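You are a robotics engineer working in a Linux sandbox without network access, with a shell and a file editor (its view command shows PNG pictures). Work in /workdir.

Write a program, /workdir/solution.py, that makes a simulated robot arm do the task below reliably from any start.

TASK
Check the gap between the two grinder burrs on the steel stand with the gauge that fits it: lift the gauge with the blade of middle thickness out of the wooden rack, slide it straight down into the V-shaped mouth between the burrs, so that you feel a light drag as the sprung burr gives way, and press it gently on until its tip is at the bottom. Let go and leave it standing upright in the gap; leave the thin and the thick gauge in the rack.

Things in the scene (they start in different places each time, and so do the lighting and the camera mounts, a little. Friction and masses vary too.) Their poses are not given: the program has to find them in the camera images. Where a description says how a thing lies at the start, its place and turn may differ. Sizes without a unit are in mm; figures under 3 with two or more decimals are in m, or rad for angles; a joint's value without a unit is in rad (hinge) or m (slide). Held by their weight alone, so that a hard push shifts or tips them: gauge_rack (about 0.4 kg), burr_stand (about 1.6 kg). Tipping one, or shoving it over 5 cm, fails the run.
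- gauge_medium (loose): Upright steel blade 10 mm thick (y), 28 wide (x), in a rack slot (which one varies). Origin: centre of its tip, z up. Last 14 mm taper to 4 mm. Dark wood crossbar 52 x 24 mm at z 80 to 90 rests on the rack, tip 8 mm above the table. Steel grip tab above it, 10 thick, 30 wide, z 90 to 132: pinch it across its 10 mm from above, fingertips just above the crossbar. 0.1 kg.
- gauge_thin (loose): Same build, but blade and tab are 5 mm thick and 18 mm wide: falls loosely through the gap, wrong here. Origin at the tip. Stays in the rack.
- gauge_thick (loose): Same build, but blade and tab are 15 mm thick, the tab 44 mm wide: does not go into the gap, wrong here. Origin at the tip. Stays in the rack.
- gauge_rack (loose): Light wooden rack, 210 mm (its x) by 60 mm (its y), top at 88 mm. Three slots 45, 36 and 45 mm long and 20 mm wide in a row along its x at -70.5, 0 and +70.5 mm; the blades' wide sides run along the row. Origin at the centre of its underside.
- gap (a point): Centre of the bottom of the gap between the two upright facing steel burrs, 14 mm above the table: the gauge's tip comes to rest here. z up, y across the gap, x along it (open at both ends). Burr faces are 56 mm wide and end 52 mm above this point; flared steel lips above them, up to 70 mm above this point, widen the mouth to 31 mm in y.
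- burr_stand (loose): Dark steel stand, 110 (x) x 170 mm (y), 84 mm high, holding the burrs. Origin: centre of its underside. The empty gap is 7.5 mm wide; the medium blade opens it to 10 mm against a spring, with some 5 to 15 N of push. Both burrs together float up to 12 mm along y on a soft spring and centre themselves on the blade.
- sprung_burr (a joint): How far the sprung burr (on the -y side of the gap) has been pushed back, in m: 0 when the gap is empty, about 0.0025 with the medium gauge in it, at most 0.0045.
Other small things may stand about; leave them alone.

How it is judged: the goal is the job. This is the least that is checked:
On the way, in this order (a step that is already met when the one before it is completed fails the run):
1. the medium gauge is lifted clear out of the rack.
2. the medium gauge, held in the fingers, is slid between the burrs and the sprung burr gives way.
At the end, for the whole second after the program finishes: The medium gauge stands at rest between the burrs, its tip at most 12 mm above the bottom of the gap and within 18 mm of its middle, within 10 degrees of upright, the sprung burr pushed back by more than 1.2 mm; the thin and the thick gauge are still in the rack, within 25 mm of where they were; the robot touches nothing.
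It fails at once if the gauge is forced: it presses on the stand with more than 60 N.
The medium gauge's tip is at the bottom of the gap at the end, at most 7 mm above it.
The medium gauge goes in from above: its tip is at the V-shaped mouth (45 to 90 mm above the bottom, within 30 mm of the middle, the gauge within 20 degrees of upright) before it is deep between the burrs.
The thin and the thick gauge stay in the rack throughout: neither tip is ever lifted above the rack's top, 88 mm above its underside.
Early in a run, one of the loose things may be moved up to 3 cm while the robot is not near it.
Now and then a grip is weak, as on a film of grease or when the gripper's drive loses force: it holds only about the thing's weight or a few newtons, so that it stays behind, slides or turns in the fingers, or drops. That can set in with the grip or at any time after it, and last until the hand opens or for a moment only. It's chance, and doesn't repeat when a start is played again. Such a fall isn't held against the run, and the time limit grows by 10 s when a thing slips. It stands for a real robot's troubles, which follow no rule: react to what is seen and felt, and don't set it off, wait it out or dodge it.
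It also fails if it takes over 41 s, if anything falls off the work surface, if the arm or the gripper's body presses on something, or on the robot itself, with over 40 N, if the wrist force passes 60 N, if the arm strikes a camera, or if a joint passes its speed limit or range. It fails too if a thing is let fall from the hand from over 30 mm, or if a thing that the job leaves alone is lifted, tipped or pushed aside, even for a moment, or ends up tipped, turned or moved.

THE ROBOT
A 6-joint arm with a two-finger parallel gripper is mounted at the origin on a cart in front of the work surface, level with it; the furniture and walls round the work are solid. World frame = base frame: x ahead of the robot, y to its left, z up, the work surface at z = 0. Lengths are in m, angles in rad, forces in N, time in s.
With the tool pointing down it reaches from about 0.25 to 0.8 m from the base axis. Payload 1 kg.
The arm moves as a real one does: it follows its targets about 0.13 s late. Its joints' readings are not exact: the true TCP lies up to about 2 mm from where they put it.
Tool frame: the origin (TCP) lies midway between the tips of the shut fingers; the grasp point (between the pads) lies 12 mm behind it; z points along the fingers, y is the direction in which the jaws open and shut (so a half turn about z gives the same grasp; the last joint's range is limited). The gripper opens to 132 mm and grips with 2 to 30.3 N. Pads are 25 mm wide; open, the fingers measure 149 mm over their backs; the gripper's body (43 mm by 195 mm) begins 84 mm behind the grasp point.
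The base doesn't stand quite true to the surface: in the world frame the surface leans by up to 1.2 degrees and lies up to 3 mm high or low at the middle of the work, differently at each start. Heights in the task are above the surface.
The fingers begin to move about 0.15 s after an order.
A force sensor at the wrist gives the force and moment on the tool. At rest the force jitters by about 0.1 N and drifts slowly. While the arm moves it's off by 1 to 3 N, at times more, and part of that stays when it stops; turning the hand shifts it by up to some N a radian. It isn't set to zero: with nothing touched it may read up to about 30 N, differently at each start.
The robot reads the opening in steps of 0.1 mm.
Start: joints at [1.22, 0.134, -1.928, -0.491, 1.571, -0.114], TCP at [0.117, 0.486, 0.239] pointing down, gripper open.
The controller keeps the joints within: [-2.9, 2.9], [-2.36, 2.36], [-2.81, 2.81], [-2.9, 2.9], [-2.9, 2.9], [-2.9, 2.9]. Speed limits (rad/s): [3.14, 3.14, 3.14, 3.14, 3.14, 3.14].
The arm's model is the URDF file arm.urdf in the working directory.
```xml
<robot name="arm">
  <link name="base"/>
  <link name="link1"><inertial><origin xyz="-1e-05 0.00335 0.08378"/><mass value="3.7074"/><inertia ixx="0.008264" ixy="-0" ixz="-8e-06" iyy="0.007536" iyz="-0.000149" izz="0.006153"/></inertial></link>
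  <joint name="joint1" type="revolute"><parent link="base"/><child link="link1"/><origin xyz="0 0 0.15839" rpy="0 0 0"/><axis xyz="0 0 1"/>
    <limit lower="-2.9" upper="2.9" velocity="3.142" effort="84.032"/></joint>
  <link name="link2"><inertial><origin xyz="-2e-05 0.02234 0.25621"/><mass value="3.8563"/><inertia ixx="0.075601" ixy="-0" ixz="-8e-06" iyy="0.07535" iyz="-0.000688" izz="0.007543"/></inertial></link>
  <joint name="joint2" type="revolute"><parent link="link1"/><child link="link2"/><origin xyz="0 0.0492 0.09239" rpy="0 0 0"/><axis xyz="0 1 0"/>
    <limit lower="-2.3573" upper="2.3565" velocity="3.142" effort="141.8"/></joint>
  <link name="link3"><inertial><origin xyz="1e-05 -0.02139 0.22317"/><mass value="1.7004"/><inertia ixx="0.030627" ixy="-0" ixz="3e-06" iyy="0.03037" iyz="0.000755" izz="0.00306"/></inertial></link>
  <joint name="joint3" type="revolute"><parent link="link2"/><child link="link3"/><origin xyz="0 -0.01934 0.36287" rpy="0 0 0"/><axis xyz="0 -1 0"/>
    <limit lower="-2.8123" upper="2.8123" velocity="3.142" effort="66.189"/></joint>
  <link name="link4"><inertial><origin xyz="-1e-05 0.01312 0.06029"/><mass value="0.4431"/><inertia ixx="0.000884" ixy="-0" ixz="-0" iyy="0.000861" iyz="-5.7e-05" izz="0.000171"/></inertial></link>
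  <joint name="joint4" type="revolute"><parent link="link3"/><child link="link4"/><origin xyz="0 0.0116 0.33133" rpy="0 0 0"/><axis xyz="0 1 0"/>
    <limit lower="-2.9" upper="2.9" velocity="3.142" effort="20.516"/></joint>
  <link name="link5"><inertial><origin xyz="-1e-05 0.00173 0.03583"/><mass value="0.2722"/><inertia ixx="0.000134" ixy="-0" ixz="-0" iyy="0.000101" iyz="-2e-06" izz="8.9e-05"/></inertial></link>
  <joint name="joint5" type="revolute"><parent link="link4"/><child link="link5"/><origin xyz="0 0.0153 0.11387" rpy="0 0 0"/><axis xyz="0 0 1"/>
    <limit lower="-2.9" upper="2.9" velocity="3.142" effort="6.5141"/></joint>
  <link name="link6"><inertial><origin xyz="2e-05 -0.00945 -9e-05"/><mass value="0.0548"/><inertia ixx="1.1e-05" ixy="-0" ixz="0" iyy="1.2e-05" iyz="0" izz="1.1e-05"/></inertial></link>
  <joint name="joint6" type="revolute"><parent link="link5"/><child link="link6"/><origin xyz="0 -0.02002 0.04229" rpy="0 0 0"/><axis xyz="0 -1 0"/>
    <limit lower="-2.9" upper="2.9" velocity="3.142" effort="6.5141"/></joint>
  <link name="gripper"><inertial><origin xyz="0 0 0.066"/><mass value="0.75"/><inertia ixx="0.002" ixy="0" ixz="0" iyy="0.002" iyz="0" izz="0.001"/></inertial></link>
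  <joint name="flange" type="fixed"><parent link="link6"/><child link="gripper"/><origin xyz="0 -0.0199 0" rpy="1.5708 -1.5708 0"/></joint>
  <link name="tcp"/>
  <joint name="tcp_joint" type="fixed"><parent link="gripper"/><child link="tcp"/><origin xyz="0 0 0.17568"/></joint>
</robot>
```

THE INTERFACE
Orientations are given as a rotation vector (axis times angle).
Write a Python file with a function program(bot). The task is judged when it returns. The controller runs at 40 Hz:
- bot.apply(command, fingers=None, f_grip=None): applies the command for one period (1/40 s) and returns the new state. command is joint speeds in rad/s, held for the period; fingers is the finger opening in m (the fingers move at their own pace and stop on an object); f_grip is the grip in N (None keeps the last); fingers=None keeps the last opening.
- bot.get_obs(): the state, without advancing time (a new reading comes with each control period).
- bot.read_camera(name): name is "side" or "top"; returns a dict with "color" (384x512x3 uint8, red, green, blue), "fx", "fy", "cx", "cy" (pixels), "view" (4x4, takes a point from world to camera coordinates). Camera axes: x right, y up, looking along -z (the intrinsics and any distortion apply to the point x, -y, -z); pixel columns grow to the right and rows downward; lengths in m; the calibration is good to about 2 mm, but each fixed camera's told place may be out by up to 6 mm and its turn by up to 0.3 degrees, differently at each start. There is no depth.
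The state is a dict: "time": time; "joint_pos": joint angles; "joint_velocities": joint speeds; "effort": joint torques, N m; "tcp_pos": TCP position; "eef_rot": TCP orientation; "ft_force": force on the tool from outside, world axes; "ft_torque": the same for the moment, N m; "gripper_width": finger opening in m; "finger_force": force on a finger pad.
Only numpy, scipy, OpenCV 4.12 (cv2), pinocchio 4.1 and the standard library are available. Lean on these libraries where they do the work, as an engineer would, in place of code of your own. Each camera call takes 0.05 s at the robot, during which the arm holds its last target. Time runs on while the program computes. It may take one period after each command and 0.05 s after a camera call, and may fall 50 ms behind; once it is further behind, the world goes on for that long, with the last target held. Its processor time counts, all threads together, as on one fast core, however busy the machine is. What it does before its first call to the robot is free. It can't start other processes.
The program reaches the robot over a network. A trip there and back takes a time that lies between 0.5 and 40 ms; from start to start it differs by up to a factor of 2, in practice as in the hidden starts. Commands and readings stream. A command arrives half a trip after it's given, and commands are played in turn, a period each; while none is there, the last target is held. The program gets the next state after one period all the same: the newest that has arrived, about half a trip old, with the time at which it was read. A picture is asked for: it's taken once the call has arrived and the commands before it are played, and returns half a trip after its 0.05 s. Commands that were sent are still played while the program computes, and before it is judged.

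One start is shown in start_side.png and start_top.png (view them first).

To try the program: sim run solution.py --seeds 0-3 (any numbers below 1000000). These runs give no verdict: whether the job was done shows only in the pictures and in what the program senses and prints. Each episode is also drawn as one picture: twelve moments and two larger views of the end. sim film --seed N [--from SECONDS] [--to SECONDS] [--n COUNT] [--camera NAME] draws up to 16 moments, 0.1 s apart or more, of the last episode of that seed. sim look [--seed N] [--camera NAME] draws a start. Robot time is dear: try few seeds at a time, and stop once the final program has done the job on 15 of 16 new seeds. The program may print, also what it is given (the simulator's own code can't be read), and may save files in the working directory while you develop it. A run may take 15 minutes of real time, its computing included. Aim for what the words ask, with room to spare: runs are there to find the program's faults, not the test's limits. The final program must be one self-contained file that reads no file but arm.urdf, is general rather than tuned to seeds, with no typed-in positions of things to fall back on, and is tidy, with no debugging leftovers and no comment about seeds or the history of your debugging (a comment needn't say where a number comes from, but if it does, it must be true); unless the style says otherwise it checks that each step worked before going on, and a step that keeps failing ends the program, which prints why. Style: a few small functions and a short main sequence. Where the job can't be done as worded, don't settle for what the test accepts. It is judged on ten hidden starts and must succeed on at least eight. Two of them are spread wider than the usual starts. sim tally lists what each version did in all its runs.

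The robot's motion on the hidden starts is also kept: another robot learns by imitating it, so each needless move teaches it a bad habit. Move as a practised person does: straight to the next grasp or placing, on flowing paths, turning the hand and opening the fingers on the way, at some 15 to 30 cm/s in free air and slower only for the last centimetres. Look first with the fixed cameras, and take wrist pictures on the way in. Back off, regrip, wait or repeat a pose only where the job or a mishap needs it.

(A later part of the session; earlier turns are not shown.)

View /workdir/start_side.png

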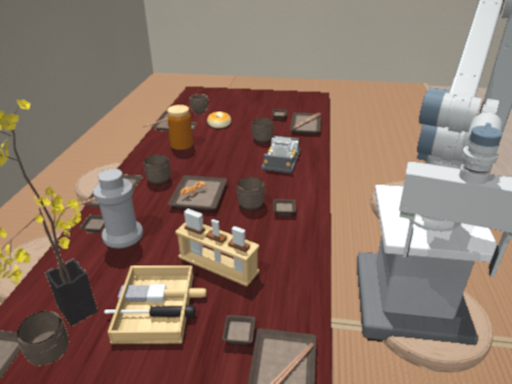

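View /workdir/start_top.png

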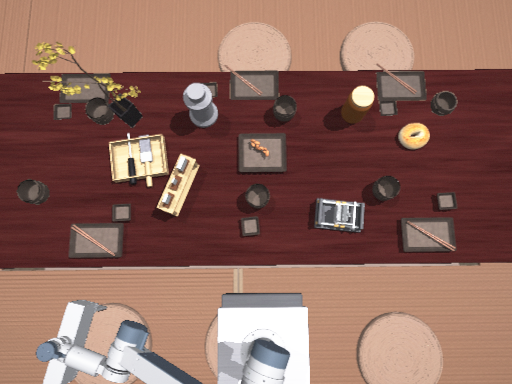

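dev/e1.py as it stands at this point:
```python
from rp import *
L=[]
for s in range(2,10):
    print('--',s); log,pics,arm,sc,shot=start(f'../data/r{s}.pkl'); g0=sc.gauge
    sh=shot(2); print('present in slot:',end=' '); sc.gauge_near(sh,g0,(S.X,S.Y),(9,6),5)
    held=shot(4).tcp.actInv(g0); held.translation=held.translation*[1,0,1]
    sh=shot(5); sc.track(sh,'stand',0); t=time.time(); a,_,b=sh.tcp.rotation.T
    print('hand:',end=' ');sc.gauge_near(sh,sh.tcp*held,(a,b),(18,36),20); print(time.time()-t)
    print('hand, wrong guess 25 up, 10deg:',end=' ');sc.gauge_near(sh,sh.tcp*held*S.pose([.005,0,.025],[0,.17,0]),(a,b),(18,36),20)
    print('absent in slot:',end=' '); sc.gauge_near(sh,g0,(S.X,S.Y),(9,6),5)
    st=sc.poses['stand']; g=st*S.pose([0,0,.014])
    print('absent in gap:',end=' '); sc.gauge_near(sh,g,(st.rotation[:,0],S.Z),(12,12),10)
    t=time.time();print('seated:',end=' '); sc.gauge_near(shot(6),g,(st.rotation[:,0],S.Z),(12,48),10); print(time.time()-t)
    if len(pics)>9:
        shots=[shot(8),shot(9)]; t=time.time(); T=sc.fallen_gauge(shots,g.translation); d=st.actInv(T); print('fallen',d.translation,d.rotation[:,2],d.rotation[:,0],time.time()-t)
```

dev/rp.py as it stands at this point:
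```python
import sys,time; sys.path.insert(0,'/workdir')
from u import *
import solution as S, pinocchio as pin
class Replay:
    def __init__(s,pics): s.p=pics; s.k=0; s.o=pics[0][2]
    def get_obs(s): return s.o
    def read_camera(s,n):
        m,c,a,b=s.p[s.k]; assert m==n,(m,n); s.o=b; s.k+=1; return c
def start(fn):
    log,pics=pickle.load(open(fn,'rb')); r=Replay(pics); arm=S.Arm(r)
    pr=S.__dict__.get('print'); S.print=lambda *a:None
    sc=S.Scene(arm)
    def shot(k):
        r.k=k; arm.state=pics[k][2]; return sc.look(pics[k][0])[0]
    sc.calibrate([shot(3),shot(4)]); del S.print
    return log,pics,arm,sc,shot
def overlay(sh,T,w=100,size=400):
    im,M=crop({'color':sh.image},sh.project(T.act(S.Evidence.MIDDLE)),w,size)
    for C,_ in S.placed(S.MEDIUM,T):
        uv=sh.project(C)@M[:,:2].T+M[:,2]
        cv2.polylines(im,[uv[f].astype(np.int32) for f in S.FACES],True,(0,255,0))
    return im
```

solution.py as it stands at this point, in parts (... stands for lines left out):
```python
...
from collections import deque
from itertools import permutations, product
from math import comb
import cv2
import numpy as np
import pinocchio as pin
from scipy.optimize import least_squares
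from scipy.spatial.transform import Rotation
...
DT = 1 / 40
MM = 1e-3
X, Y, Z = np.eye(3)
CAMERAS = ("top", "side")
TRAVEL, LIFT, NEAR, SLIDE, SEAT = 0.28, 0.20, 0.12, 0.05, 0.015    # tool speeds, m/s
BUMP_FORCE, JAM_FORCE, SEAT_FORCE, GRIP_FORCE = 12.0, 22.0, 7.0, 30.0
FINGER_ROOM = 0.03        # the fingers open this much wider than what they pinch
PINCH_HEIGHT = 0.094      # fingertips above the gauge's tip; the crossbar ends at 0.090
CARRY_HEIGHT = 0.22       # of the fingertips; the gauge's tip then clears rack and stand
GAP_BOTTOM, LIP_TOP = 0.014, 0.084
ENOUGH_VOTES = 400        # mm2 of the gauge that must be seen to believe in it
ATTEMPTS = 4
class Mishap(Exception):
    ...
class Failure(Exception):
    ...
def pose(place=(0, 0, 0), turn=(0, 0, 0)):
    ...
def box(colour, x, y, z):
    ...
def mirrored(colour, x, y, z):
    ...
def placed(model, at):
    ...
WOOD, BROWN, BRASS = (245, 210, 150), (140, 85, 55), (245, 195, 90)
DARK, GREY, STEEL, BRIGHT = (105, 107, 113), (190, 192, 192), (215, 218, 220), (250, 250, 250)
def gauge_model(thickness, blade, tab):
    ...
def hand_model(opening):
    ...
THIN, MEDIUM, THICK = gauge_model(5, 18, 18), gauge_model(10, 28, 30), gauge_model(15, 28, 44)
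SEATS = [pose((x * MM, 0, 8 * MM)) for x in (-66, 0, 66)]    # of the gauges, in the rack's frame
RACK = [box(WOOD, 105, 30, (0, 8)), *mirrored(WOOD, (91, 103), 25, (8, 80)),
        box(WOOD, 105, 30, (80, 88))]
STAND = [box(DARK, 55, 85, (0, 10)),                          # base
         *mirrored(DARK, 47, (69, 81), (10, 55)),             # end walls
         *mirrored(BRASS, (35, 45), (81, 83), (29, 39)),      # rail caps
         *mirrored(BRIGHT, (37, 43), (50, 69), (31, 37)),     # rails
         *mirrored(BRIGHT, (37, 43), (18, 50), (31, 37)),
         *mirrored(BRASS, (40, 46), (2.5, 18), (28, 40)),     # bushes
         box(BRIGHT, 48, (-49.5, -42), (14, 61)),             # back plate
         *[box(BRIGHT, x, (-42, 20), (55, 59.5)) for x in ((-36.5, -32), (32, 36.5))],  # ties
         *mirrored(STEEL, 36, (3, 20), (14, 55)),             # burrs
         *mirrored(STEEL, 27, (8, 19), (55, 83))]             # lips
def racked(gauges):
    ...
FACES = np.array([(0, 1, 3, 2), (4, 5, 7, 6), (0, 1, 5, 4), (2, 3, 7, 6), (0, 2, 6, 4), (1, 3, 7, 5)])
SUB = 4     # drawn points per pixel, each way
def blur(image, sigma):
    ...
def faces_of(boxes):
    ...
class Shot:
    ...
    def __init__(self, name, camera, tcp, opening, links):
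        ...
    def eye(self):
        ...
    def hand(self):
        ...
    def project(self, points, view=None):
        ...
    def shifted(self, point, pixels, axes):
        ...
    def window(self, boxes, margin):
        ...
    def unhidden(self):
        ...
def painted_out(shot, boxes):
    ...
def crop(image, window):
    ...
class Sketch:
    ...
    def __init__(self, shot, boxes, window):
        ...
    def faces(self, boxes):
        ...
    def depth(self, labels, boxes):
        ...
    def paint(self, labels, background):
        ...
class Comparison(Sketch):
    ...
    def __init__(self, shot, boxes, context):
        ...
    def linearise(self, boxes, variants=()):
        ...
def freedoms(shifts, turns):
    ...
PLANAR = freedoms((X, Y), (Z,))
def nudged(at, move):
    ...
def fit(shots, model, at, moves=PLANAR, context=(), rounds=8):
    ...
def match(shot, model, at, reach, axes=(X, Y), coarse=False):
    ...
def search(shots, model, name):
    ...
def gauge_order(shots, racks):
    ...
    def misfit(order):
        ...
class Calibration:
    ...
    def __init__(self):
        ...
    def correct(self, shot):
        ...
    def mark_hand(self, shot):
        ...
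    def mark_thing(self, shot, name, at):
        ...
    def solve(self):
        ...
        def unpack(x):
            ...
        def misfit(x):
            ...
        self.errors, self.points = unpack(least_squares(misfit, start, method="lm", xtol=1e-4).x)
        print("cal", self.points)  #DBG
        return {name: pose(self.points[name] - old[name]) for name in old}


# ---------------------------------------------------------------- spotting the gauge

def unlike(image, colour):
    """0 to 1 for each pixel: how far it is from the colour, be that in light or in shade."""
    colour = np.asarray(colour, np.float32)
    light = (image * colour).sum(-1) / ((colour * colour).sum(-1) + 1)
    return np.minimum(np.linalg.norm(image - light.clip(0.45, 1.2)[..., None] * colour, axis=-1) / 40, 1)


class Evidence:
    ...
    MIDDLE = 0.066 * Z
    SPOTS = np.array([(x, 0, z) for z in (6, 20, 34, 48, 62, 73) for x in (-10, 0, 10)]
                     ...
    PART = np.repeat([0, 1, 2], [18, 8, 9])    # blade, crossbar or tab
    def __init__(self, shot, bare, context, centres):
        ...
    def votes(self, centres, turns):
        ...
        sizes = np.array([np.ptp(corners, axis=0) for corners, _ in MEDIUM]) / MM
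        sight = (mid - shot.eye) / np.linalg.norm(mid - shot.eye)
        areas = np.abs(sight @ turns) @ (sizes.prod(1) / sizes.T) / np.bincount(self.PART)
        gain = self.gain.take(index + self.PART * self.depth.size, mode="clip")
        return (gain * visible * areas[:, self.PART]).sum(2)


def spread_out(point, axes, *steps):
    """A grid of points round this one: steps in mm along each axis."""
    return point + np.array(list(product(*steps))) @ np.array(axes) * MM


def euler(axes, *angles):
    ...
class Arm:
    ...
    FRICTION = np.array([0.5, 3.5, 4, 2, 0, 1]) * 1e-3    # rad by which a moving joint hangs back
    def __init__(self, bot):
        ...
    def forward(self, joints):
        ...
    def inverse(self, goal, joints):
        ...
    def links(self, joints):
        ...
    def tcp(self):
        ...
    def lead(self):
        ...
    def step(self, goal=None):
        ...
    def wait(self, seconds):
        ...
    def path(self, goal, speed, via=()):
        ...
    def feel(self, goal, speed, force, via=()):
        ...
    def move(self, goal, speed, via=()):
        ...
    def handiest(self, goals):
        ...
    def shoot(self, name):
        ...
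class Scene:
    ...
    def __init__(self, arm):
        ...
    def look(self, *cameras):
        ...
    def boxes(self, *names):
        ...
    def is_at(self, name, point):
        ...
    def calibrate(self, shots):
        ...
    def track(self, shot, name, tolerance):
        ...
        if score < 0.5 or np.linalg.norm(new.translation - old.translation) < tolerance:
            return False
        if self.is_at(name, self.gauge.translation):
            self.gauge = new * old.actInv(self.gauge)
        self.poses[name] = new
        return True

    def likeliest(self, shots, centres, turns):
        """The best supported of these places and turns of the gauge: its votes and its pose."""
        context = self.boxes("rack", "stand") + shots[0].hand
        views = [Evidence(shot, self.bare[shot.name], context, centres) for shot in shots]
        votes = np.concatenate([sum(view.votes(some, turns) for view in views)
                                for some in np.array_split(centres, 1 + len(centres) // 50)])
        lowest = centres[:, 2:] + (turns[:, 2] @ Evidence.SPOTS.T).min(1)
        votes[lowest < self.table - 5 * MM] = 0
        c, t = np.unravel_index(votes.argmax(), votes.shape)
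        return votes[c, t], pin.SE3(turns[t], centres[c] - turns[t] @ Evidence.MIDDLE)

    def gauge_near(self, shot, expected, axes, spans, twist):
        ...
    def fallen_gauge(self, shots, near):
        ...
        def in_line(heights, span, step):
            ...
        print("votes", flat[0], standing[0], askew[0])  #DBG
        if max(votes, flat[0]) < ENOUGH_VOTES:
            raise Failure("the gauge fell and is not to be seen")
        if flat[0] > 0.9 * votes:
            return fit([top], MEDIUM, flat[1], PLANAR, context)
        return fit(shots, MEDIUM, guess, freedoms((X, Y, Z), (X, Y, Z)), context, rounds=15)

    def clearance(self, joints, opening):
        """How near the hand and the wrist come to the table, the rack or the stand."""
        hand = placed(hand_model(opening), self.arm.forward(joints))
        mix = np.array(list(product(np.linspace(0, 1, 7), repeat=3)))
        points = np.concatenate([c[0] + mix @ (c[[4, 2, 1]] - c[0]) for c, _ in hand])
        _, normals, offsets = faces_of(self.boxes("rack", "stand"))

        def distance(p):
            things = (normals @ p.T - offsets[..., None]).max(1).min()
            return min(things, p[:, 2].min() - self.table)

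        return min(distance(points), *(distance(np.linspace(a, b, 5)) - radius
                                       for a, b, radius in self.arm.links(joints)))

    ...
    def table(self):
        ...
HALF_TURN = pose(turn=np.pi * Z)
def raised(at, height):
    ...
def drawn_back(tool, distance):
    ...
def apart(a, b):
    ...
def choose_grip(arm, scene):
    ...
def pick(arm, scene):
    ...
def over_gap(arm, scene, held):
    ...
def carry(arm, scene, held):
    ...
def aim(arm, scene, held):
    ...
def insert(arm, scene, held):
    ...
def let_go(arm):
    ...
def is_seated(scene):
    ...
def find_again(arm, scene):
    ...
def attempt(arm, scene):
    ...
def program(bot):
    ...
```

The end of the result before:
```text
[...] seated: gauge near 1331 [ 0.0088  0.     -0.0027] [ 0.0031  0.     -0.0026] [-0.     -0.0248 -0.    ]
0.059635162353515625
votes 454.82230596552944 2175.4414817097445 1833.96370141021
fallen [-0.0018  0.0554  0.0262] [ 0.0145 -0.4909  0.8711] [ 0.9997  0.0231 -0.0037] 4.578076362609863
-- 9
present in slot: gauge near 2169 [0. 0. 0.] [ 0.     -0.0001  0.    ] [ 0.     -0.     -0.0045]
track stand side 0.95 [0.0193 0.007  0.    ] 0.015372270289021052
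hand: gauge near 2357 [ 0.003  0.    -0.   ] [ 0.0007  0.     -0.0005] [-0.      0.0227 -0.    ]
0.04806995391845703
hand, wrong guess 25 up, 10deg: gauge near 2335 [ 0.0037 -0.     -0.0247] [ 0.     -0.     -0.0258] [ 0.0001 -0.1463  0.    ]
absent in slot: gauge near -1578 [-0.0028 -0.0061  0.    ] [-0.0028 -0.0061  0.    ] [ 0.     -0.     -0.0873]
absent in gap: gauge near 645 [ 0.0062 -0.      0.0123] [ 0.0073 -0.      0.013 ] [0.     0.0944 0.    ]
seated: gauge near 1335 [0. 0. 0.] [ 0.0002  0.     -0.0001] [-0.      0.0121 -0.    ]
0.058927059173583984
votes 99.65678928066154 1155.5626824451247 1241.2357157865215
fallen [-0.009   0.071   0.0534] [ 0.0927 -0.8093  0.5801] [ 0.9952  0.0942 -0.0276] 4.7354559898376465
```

```bash
cd /workdir/dev; cat > e2.py <<'E'
from rp import *
L=[]
for s,k in ((6,6),(9,6),(9,8),(9,9),(3,9)):
    log,pics,arm,sc,shot=start(f'../data/r{s}.pkl'); S.print=lambda *a:None
    sc.track(shot(5),'stand',0); sh=shot(k); g=sc.poses['stand']*S.pose([0,0,.09])
    ctx=sc.boxes('rack','stand')+sh.hand
    e=S.Evidence(sh,sc.bare[sh.name],ctx,g.translation[None]); sk=S.Sketch(sh,ctx,e.window)
    ims=[S.crop(sh.image,e.window),sk.paint(sk.faces(ctx),S.crop(sc.bare[sh.name],e.window))]+[np.dstack([a*127+127]*3) for a in e.gain[:2]]
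    L+=[cv2.resize(a.clip(0,255).astype(np.uint8)[...,::-1],(360,360),interpolation=cv2.INTER_NEAREST) for a in ims]
cv2.imwrite('../z.png',grid(L,4))
E
python e2.py
```

View /workdir/z.png

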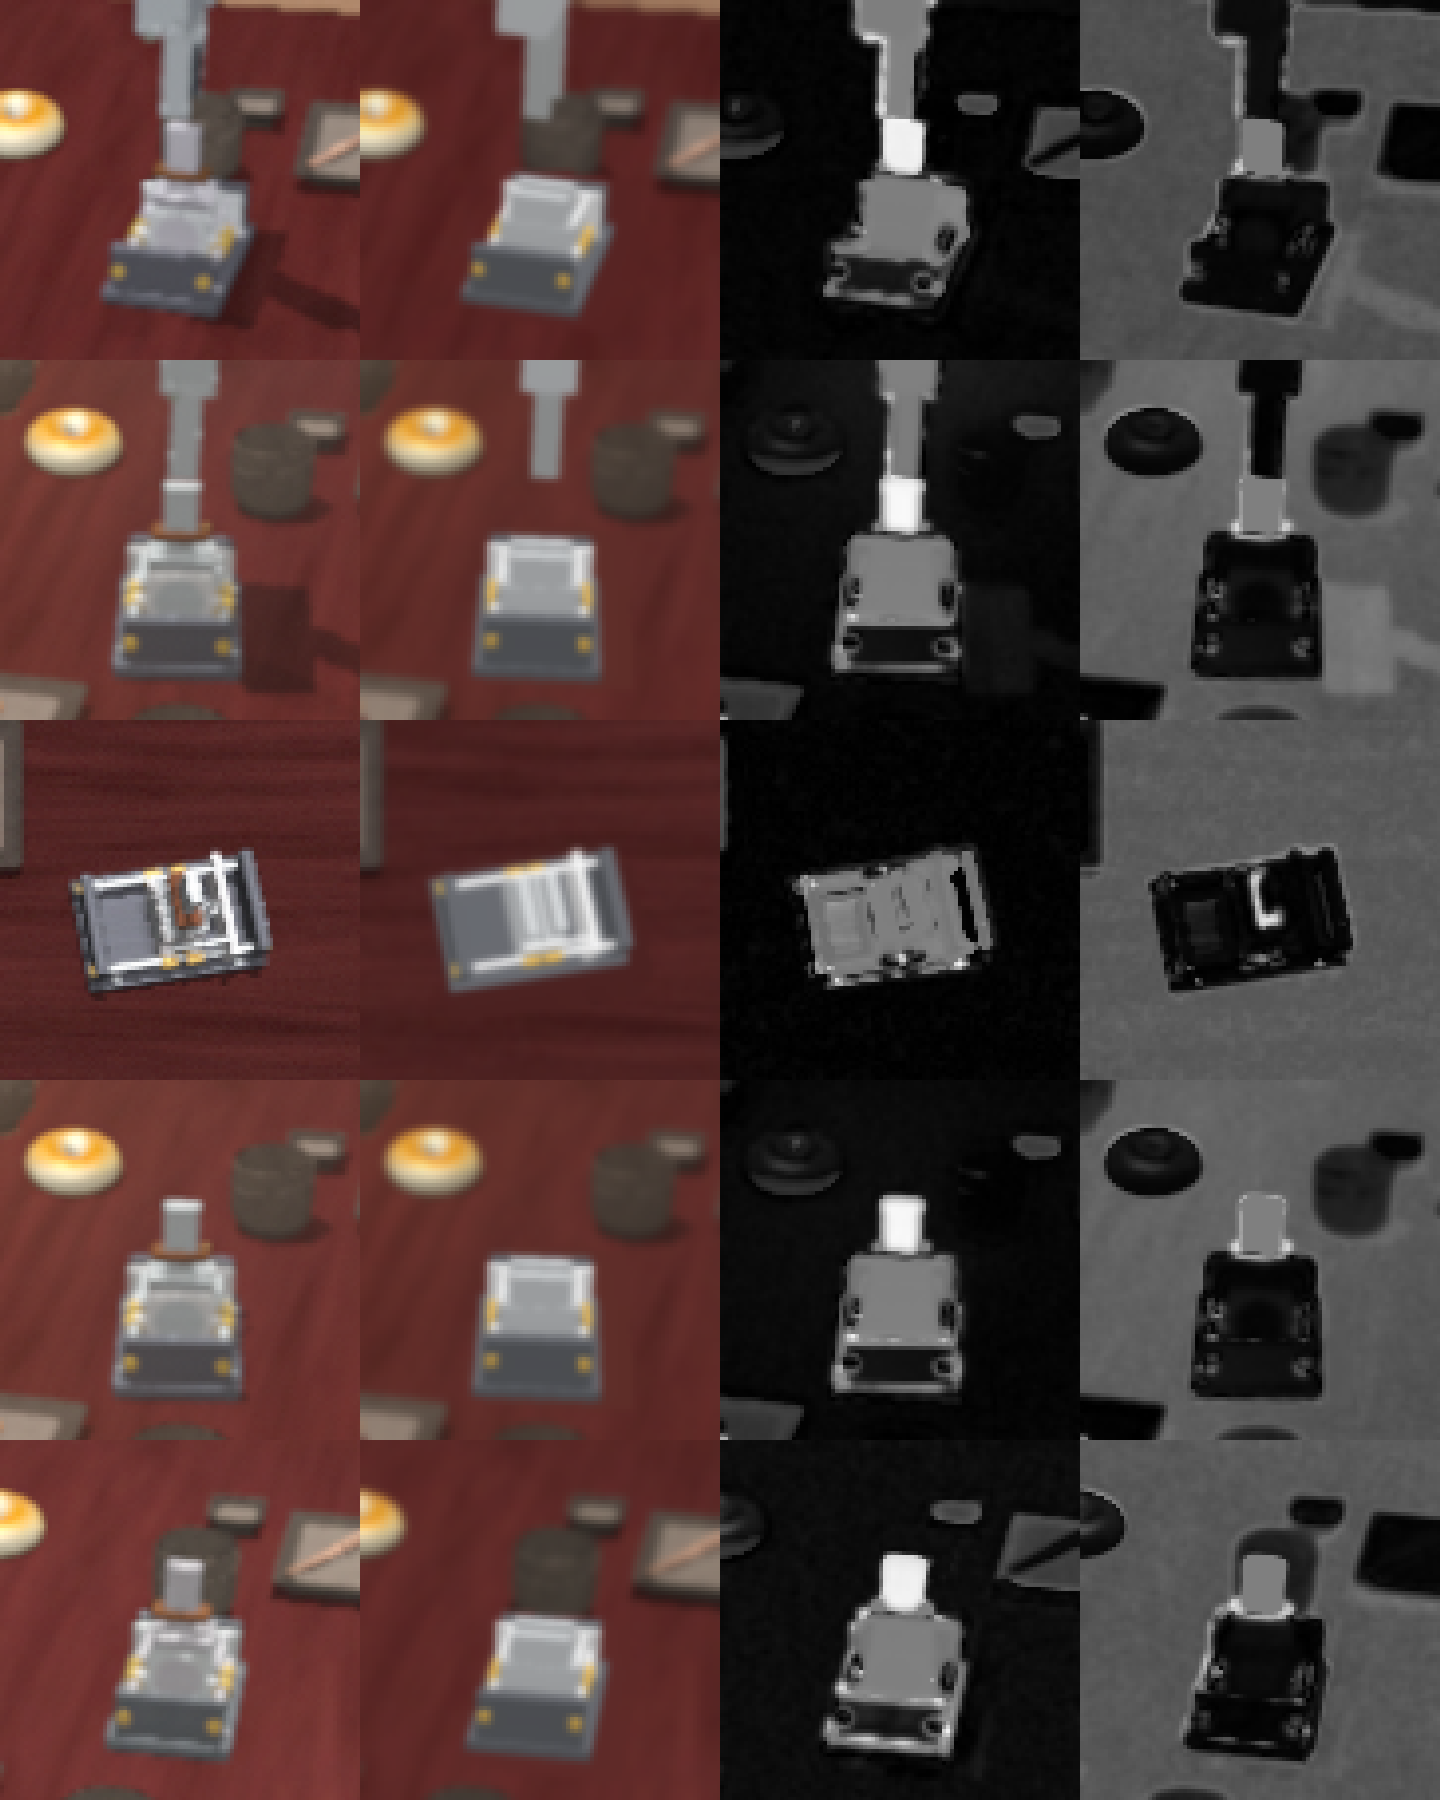

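```bash
cd /workdir; python - <<'E'
s=open('solution.py').read()
a=s.index('def unlike'); b=s.index('def spread_out')
s=s[:a]+'''def unlike(image, colour, brightest=1.2):
    """0 to 1 for each pixel: how far it is from the colour, be that in light or in shade."""
    colour = np.asarray(colour, np.float32)
    light = (image * colour).sum(-1) / ((colour * colour).sum(-1) + 1)
    rest = image - light.clip(0.45, brightest)[..., None] * colour
    return np.minimum(np.linalg.norm(rest, axis=-1) / 40, 1)


class Evidence:
    """Where a picture looks more like the gauge than like the scene without the gauge."""

    SPOTS = np.array([(x, 0, z) for z in (6, 20, 34, 48, 62, 73) for x in (-10, 0, 10)]
                     + [(x, y, 85) for y in (-9, 9) for x in (-21, -7, 7, 21)]
                     + [(x, 0, z) for z in (98, 112, 126) for x in (-10, 0, 10)]) * MM
    PART = np.repeat([0, 1, 2], [18, 8, 9])    # blade, crossbar or tab

    def __init__(self, shot, bare, context, places):
        self.shot, self.window = shot, shot.window([(places, None)], 50)
        sketch = Sketch(shot, context, self.window)
        labels = sketch.faces(context)
        image = blur(crop(shot.image, self.window), 0.7)
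        expected = sketch.paint(labels, crop(bare, self.window))
        without = np.min([unlike(image, np.roll(expected, slip, (0, 1)), 1.5)
                          for slip in ((0, 0), (0, 1), (0, -1), (1, 0), (-1, 0))], axis=0)
        steel, wood = [(without - unlike(image, colour)) * crop(shot.unhidden(), self.window)
                       for colour in (STEEL, BROWN)]
        self.gain = np.array([steel - wood.clip(0), 2 * wood, steel - wood.clip(0)])
        self.depth = sketch.depth(labels, context).astype(np.float32)

    def votes(self, places, turns, pivot):
        """For each place of the gauge's pivot and each turn about it, the area in mm2 that
        speaks for the gauge's being there, less the area that speaks against it."""
        shot, mid, spots = self.shot, places.mean(0), (self.SPOTS - pivot) @ turns.transpose(0, 2, 1)
        stride, ahead = [1, self.depth.shape[1]], -shot.view.rotation[2]
        index = ((shot.project(places) - self.window[0]).round().astype(int) @ stride)[:, None, None]
        index = index + (shot.project(mid + spots) - shot.project(mid)).round().astype(int) @ stride
        depth = np.float32((places - shot.eye) @ ahead)[:, None, None] + np.float32(spots @ ahead)
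        visible = depth - 4 * MM < self.depth.take(index, mode="clip")
        sizes = np.array([np.ptp(corners, axis=0) for corners, _ in MEDIUM]) / MM
        sight = (mid - shot.eye) / np.linalg.norm(mid - shot.eye)
        areas = np.abs(sight @ turns) @ (sizes.prod(1) / sizes.T) / np.bincount(self.PART)
        gain = self.gain.take(index + self.PART * self.depth.size, mode="clip")
        return np.einsum("pts,ts->pt", gain * visible, np.float32(areas[:, self.PART]))


'''+s[b:]
a=s.index('    def likeliest'); b=s.index('    def clearance')
s=s[:a]+'''    def likeliest(self, shots, places, turns, pivot):
        """The best supported of these places and turns of the gauge: its votes and its pose."""
        context = self.boxes("rack", "stand") + shots[0].hand
        views = [Evidence(shot, self.bare[shot.name], context, places) for shot in shots]
        votes = np.concatenate([sum(view.votes(some, turns, pivot) for view in views)
                                for some in np.array_split(places, 1 + len(places) // 50)])
        lowest = places[:, 2:] + (turns[:, 2] @ (Evidence.SPOTS - pivot).T).min(1)
        votes[lowest < self.table - 5 * MM] = 0
        p, t = np.unravel_index(votes.argmax(), votes.shape)
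        return votes[p, t], pin.SE3(turns[t], places[p] - turns[t] @ pivot)

    def gauge_near(self, shot, expected, axes, spans, twist):
        """The gauge's pose if it is seen about where expected, else None. It may have shifted
        along two axes by up to `spans` (mm), and turned in their plane by `twist` (degrees)."""
        normal = np.cross(*axes)
        places = spread_out(expected.act(MIDDLE), axes, *(range(-s, s + 1, 3) for s in spans))
        turns = np.array([pin.exp3(np.radians(a) * normal) for a in range(-twist, twist + 1, 5)])
        votes, guess = self.likeliest([shot], places, turns @ expected.rotation, MIDDLE)
        seen = None
        if votes >= ENOUGH_VOTES:
            context = self.boxes("rack", "stand") + shot.hand
            seen = fit([shot], MEDIUM, guess, freedoms(axes, [normal]), context, rounds=4)
        d = expected.actInv(seen or guess); print("gauge near", round(votes), expected.actInv(guess).translation, d.translation, pin.log3(d.rotation))  #DBG
        return seen

    def fallen_gauge(self, shots, near):
        """The gauge's pose, wherever near this point it has come down."""
        top, context, stand = shots[0], self.boxes("rack", "stand"), self.poses["stand"]
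        around = spread_out(np.r_[near[:2], self.table], (X, Y), (-100, 100), (-100, 100))
        view = Evidence(top, self.bare[top.name], context + top.hand, around)
        peak = view.window[0] + cv2.minMaxLoc(blur(view.gain.max(0).clip(0.3), 8))[3]

        def in_line(heights, span, step):
            sighted = [top.shifted(p, peak - top.project(p), np.array([X, Y]))
                       for p in around.mean(0) + np.outer(heights, Z) * MM]
            return np.concatenate([spread_out(p, (X, Y), *[range(-span, span + 1, step)] * 2)
                                   for p in sighted])

        in_gap = spread_out(stand.translation, stand.rotation.T[::2], range(-21, 22, 3), range(14, 67, 3))
        leans = stand.rotation @ euler("XY", range(-36, 37, 4), range(-16, 17, 4))
        # Lying flat, the gauge rests on its tip and on one edge of the crossbar.
        flat = self.likeliest(shots, in_line([10], 40, 4), euler("ZX", range(0, 360, 8), [83]), MIDDLE)
        standing = self.likeliest(shots, in_gap, leans, np.zeros(3))
        askew = self.likeliest(shots, in_line(range(15, 150, 12), 24, 8),
                               euler("ZXZ", range(0, 360, 12), range(6, 125, 12), (0, 90)), MIDDLE)
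        votes, guess = max(standing, askew, key=lambda vote: vote[0])
        print("votes", flat[0], standing[0], askew[0])  #DBG
        if max(votes, flat[0]) < ENOUGH_VOTES:
            raise Failure("the gauge fell and is not to be seen")
        if flat[0] > 0.9 * votes:
            return fit([top], MEDIUM, flat[1], PLANAR, context)
        return fit(shots, MEDIUM, guess, freedoms((X, Y, Z), (X, Y, Z)), context, rounds=15)

'''+s[b:]
s=s.replace("SEATS = [","MIDDLE = 66 * MM * Z                                         # of a gauge, in its frame\nSEATS = [")
open('solution.py','w').write(s)
E
cd dev; sed -i 's/S.Evidence.MIDDLE/S.MIDDLE/' rp.py; OMP_NUM_THREADS=1 python e1.py
```

```text
-- 2
present in slot: gauge near 2646 [0. 0. 0.] [-0.     -0.0005  0.    ] [0.     0.     0.0038]
track stand side 0.92 [0.0145 0.0127 0.    ] -0.002845931250585439
hand: gauge near 2197 [-0.0027  0.     -0.0057] [ 0.0012  0.     -0.0032] [-0.      0.0103  0.    ]
0.03603959083557129
hand, wrong guess 25 up, 10deg: gauge near 2158 [ 0.0013  0.     -0.0282] [ 0.0019  0.     -0.0278] [ 0.     -0.1818 -0.0001]
absent in slot: gauge near -3108 [-0.0064  0.0019  0.    ] [-0.0064  0.0019  0.    ] [ 0.     -0.     -0.0873]
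absent in gap: gauge near -209 [0.0005 0.     0.004 ] [0.0005 0.     0.004 ] [0.     0.1745 0.    ]
seated: gauge near 675 [ 0.     0.    -0.003] [ 0.0001 -0.     -0.004 ] [0.     0.0122 0.    ]
0.04000353813171387
votes 2.3000116 540.9623 688.9376
fallen [-0.0052  0.0296  0.0118] [ 0.1094 -0.3848  0.9165] [ 0.9935  0.0713 -0.0886] 1.0433025360107422
-- 3
present in slot: gauge near 2478 [0. 0. 0.] [ 0.0003 -0.001   0.    ] [ 0.   -0.   -0.21]
track stand side 0.92 [ 0.02   -0.0097  0.    ] -0.006446266184287186
hand: gauge near 1818 [0.003 0.    0.   ] [ 0.0021 -0.      0.0031] [ 0.     -0.0194 -0.    ]
0.03514385223388672
hand, wrong guess 25 up, 10deg: gauge near 1828 [ 0.0008  0.     -0.0252] [ 0.0008  0.     -0.0221] [ 0.     -0.1899 -0.    ]
absent in slot: gauge near -2905 [-0.003   0.0002  0.    ] [-0.003   0.0002  0.    ] [0.     0.     0.0873]
absent in gap: gauge near -549 [0.012 0.    0.012] [0.012 0.    0.012] [ 0. -0.  0.]
seated: gauge near 644 [ 0.0118 -0.      0.0033] [ 0.0047 -0.      0.0008] [ 0.    -0.022 -0.   ]
0.0348968505859375
votes 2.6035817 678.73944 730.89813
fallen [-0.0068  0.0705  0.0533] [ 0.0827 -0.7977  0.5974] [0.9943 0.1064 0.0044] 1.1352124214172363
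-- 4
present in slot: gauge near 2020 [ 0.0004 -0.003  -0.    ] [-0.0003 -0.0016 -0.    ] [0.     0.     0.0153]
track stand side 0.93 [ 0.0187 -0.0089  0.    ] 0.013220227663278317
hand: gauge near 1545 [ 0.003  0.    -0.009] [ 0.0004  0.     -0.001 ] [0.     0.0189 0.    ]
0.05531501770019531
hand, wrong guess 25 up, 10deg: gauge near 1521 [ 0.0019  0.0001 -0.0311] [-0.0001  0.     -0.0262] [ 0.     -0.1551 -0.0003]
absent in slot: gauge near -3128 [-0.0004  0.003  -0.    ] [-0.0004  0.003  -0.    ] [ 0.  0. -0.]
absent in gap: gauge near 370 [-0.0005  0.      0.013 ] [-0.0005  0.      0.013 ] [ 0.     -0.1745  0.    ]
seated: gauge near 936 [0.0088 0.     0.0003] [0.0052 0.     0.0003] [-0.     -0.0253  0.    ]
0.05992245674133301
votes 249.90128 736.29047 1119.73
fallen [-0.0042  0.09    0.0947] [ 0.0701 -0.9843  0.1621] [0.0877 0.1679 0.9819] 1.2271766662597656
-- 5
present in slot: gauge near 2367 [-0.0028 -0.0012 -0.    ] [-0.0027 -0.0006 -0.    ] [ 0.     -0.     -0.0286]
track stand side 0.92 [0.0003 0.0002 0.    ] 0.002661825113773073
hand: gauge near 2187 [ 0.003  0.    -0.006] [ 0.0019  0.     -0.0017] [ 0.     -0.0047 -0.    ]
0.06602692604064941
hand, wrong guess 25 up, 10deg: gauge near 2120 [ 0.0018  0.     -0.0311] [ 0.0013  0.     -0.0269] [ 0.0002 -0.1745 -0.0002]
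absent in slot: gauge near -1712 [-0.0016 -0.0039 -0.    ] [-0.0016 -0.0039 -0.    ] [ 0.     -0.     -0.0873]
absent in gap: gauge near 599 [0.    0.    0.006] [0.002  0.     0.0108] [-0.     -0.0083  0.    ]
seated: gauge near 1084 [ 0.006  0.    -0.003] [ 0.0049  0.     -0.0015] [-0.     -0.0272  0.    ]
0.06429886817932129
votes 159.36778 467.60266 698.03235
fallen [-0.0513  0.0845  0.1135] [ 0.537  -0.842   0.0514] [-0.1405 -0.0292  0.9897] 1.2782008647918701
-- 6
present in slot: gauge near 1923 [-0.0004 -0.003   0.    ] [ 0.0002 -0.0016  0.    ] [ 0.     -0.     -0.0288]
track stand side 0.96 [ 0.0233 -0.002   0.    ] -0.0006266840009394357
hand: gauge near 2204 [ 0.     0.    -0.003] [-0.0011 -0.      0.0014] [-0.      0.0197  0.    ]
0.07530617713928223
hand, wrong guess 25 up, 10deg: gauge near 2181 [-0.0073  0.     -0.0294] [-0.0026  0.     -0.0244] [ 0.     -0.1453 -0.0001]
absent in slot: gauge near -2947 [-0.0089  0.0013  0.    ] [-0.0089  0.0013  0.    ] [ 0. -0.  0.]
absent in gap: gauge near -800 [-0.0005  0.      0.01  ] [-0.0005  0.      0.01  ] [-0.     -0.1745  0.    ]
seated: gauge near 728 [-0.0088 -0.      0.0063] [-0.0021 -0.      0.0012] [-0.      0.0371 -0.    ]
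0.0534062385559082
-- 7
present in slot: gauge near 2906 [ 0.  0. -0.] [-0.0015  0.0013 -0.    ] [ 0.     -0.     -0.1328]
track stand side 0.93 [-0.0135 -0.0048  0.    ] 0.0006897940667963066
hand: gauge near 410 [ 0.0002 -0.      0.0003] [ 0.0027  0.     -0.0011] [-0.      0.0064  0.    ]
0.03877663612365723
hand, wrong guess 25 up, 10deg: gauge near 362 [-0.002   0.     -0.0254] [-0.002   0.     -0.0254] [ 0.     -0.0873 -0.    ]
absent in slot: gauge near -3024 [ 0.003  0.003 -0.   ] [ 0.003  0.003 -0.   ] [ 0.  0. -0.]
absent in gap: gauge near -273 [0.0005 0.     0.01  ] [0.0005 0.     0.01  ] [-0.      0.1745 -0.    ]
seated: gauge near 602 [ 0.006 -0.    -0.003] [ 0.0036 -0.     -0.0003] [ 0.     -0.0047 -0.    ]
0.04359579086303711
votes 13.831278 610.0593 948.95667
fallen [-0.      0.0122 -0.0233] [ 0.0683 -0.2746  0.9591] [ 0.9976  0.0083 -0.0687] 1.3942437171936035
-- 8
present in slot: gauge near 2056 [ 0.  0. -0.] [-0.0014  0.0011 -0.    ] [ 0.     -0.     -0.0975]
track stand side 0.74 [ 0.0167 -0.0006  0.    ] 0.0035551311529584528
hand: gauge near 1347 [ 0.003  0.    -0.009] [ 0.      0.     -0.0015] [-0.      0.0094  0.    ]
0.058879852294921875
hand, wrong guess 25 up, 10deg: gauge near 1076 [ 0.0018  0.     -0.0311] [-0.0003  0.     -0.0266] [ 0.     -0.166  -0.0001]
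absent in slot: gauge near -2930 [-0.0108  0.0008 -0.    ] [-0.0108  0.0008 -0.    ] [ 0.     -0.     -0.0873]
absent in gap: gauge near 136 [-0.0028  0.      0.0123] [-0.0028  0.      0.0123] [ 0.      0.0873 -0.    ]
seated: gauge near 934 [ 0.0175 -0.      0.001 ] [ 0.0032 -0.     -0.0024] [ 0.    -0.025 -0.   ]
0.0746150016784668
votes 209.43657 1097.6067 1387.1484
fallen [-0.0012  0.0723  0.0481] [-0.0001 -0.7924  0.61  ] [0.9997 0.0136 0.0179] 1.301711082458496
-- 9
present in slot: gauge near 2111 [0. 0. 0.] [-0.     -0.0002  0.    ] [ 0.     -0.     -0.0109]
track stand side 0.95 [0.0193 0.007  0.    ] 0.015372270289021052
hand: gauge near 1894 [ 0.006  0.    -0.003] [ 0.0006  0.     -0.0006] [-0.      0.0237 -0.    ]
0.05695605278015137
hand, wrong guess 25 up, 10deg: gauge near 1871 [ 0.0012 -0.     -0.0281] [ 0.0002 -0.     -0.026 ] [ 0.0001 -0.1497  0.    ]
absent in slot: gauge near -2618 [ 0.0032 -0.0059  0.    ] [ 0.0032 -0.0059  0.    ] [0.     0.     0.0873]
absent in gap: gauge near 230 [ 0.0005 -0.      0.01  ] [ 0.0005 -0.      0.01  ] [0.     0.1745 0.    ]
seated: gauge near 817 [0.    0.    0.015] [ 0.0001 -0.      0.0127] [-0.      0.0115 -0.    ]
0.06482505798339844
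votes 5.8862553 155.05627 1214.9563
fallen [-0.0056  0.0744  0.0584] [ 0.0613 -0.8361  0.5452] [ 0.9949  0.0073 -0.1007] 1.3095910549163818
```

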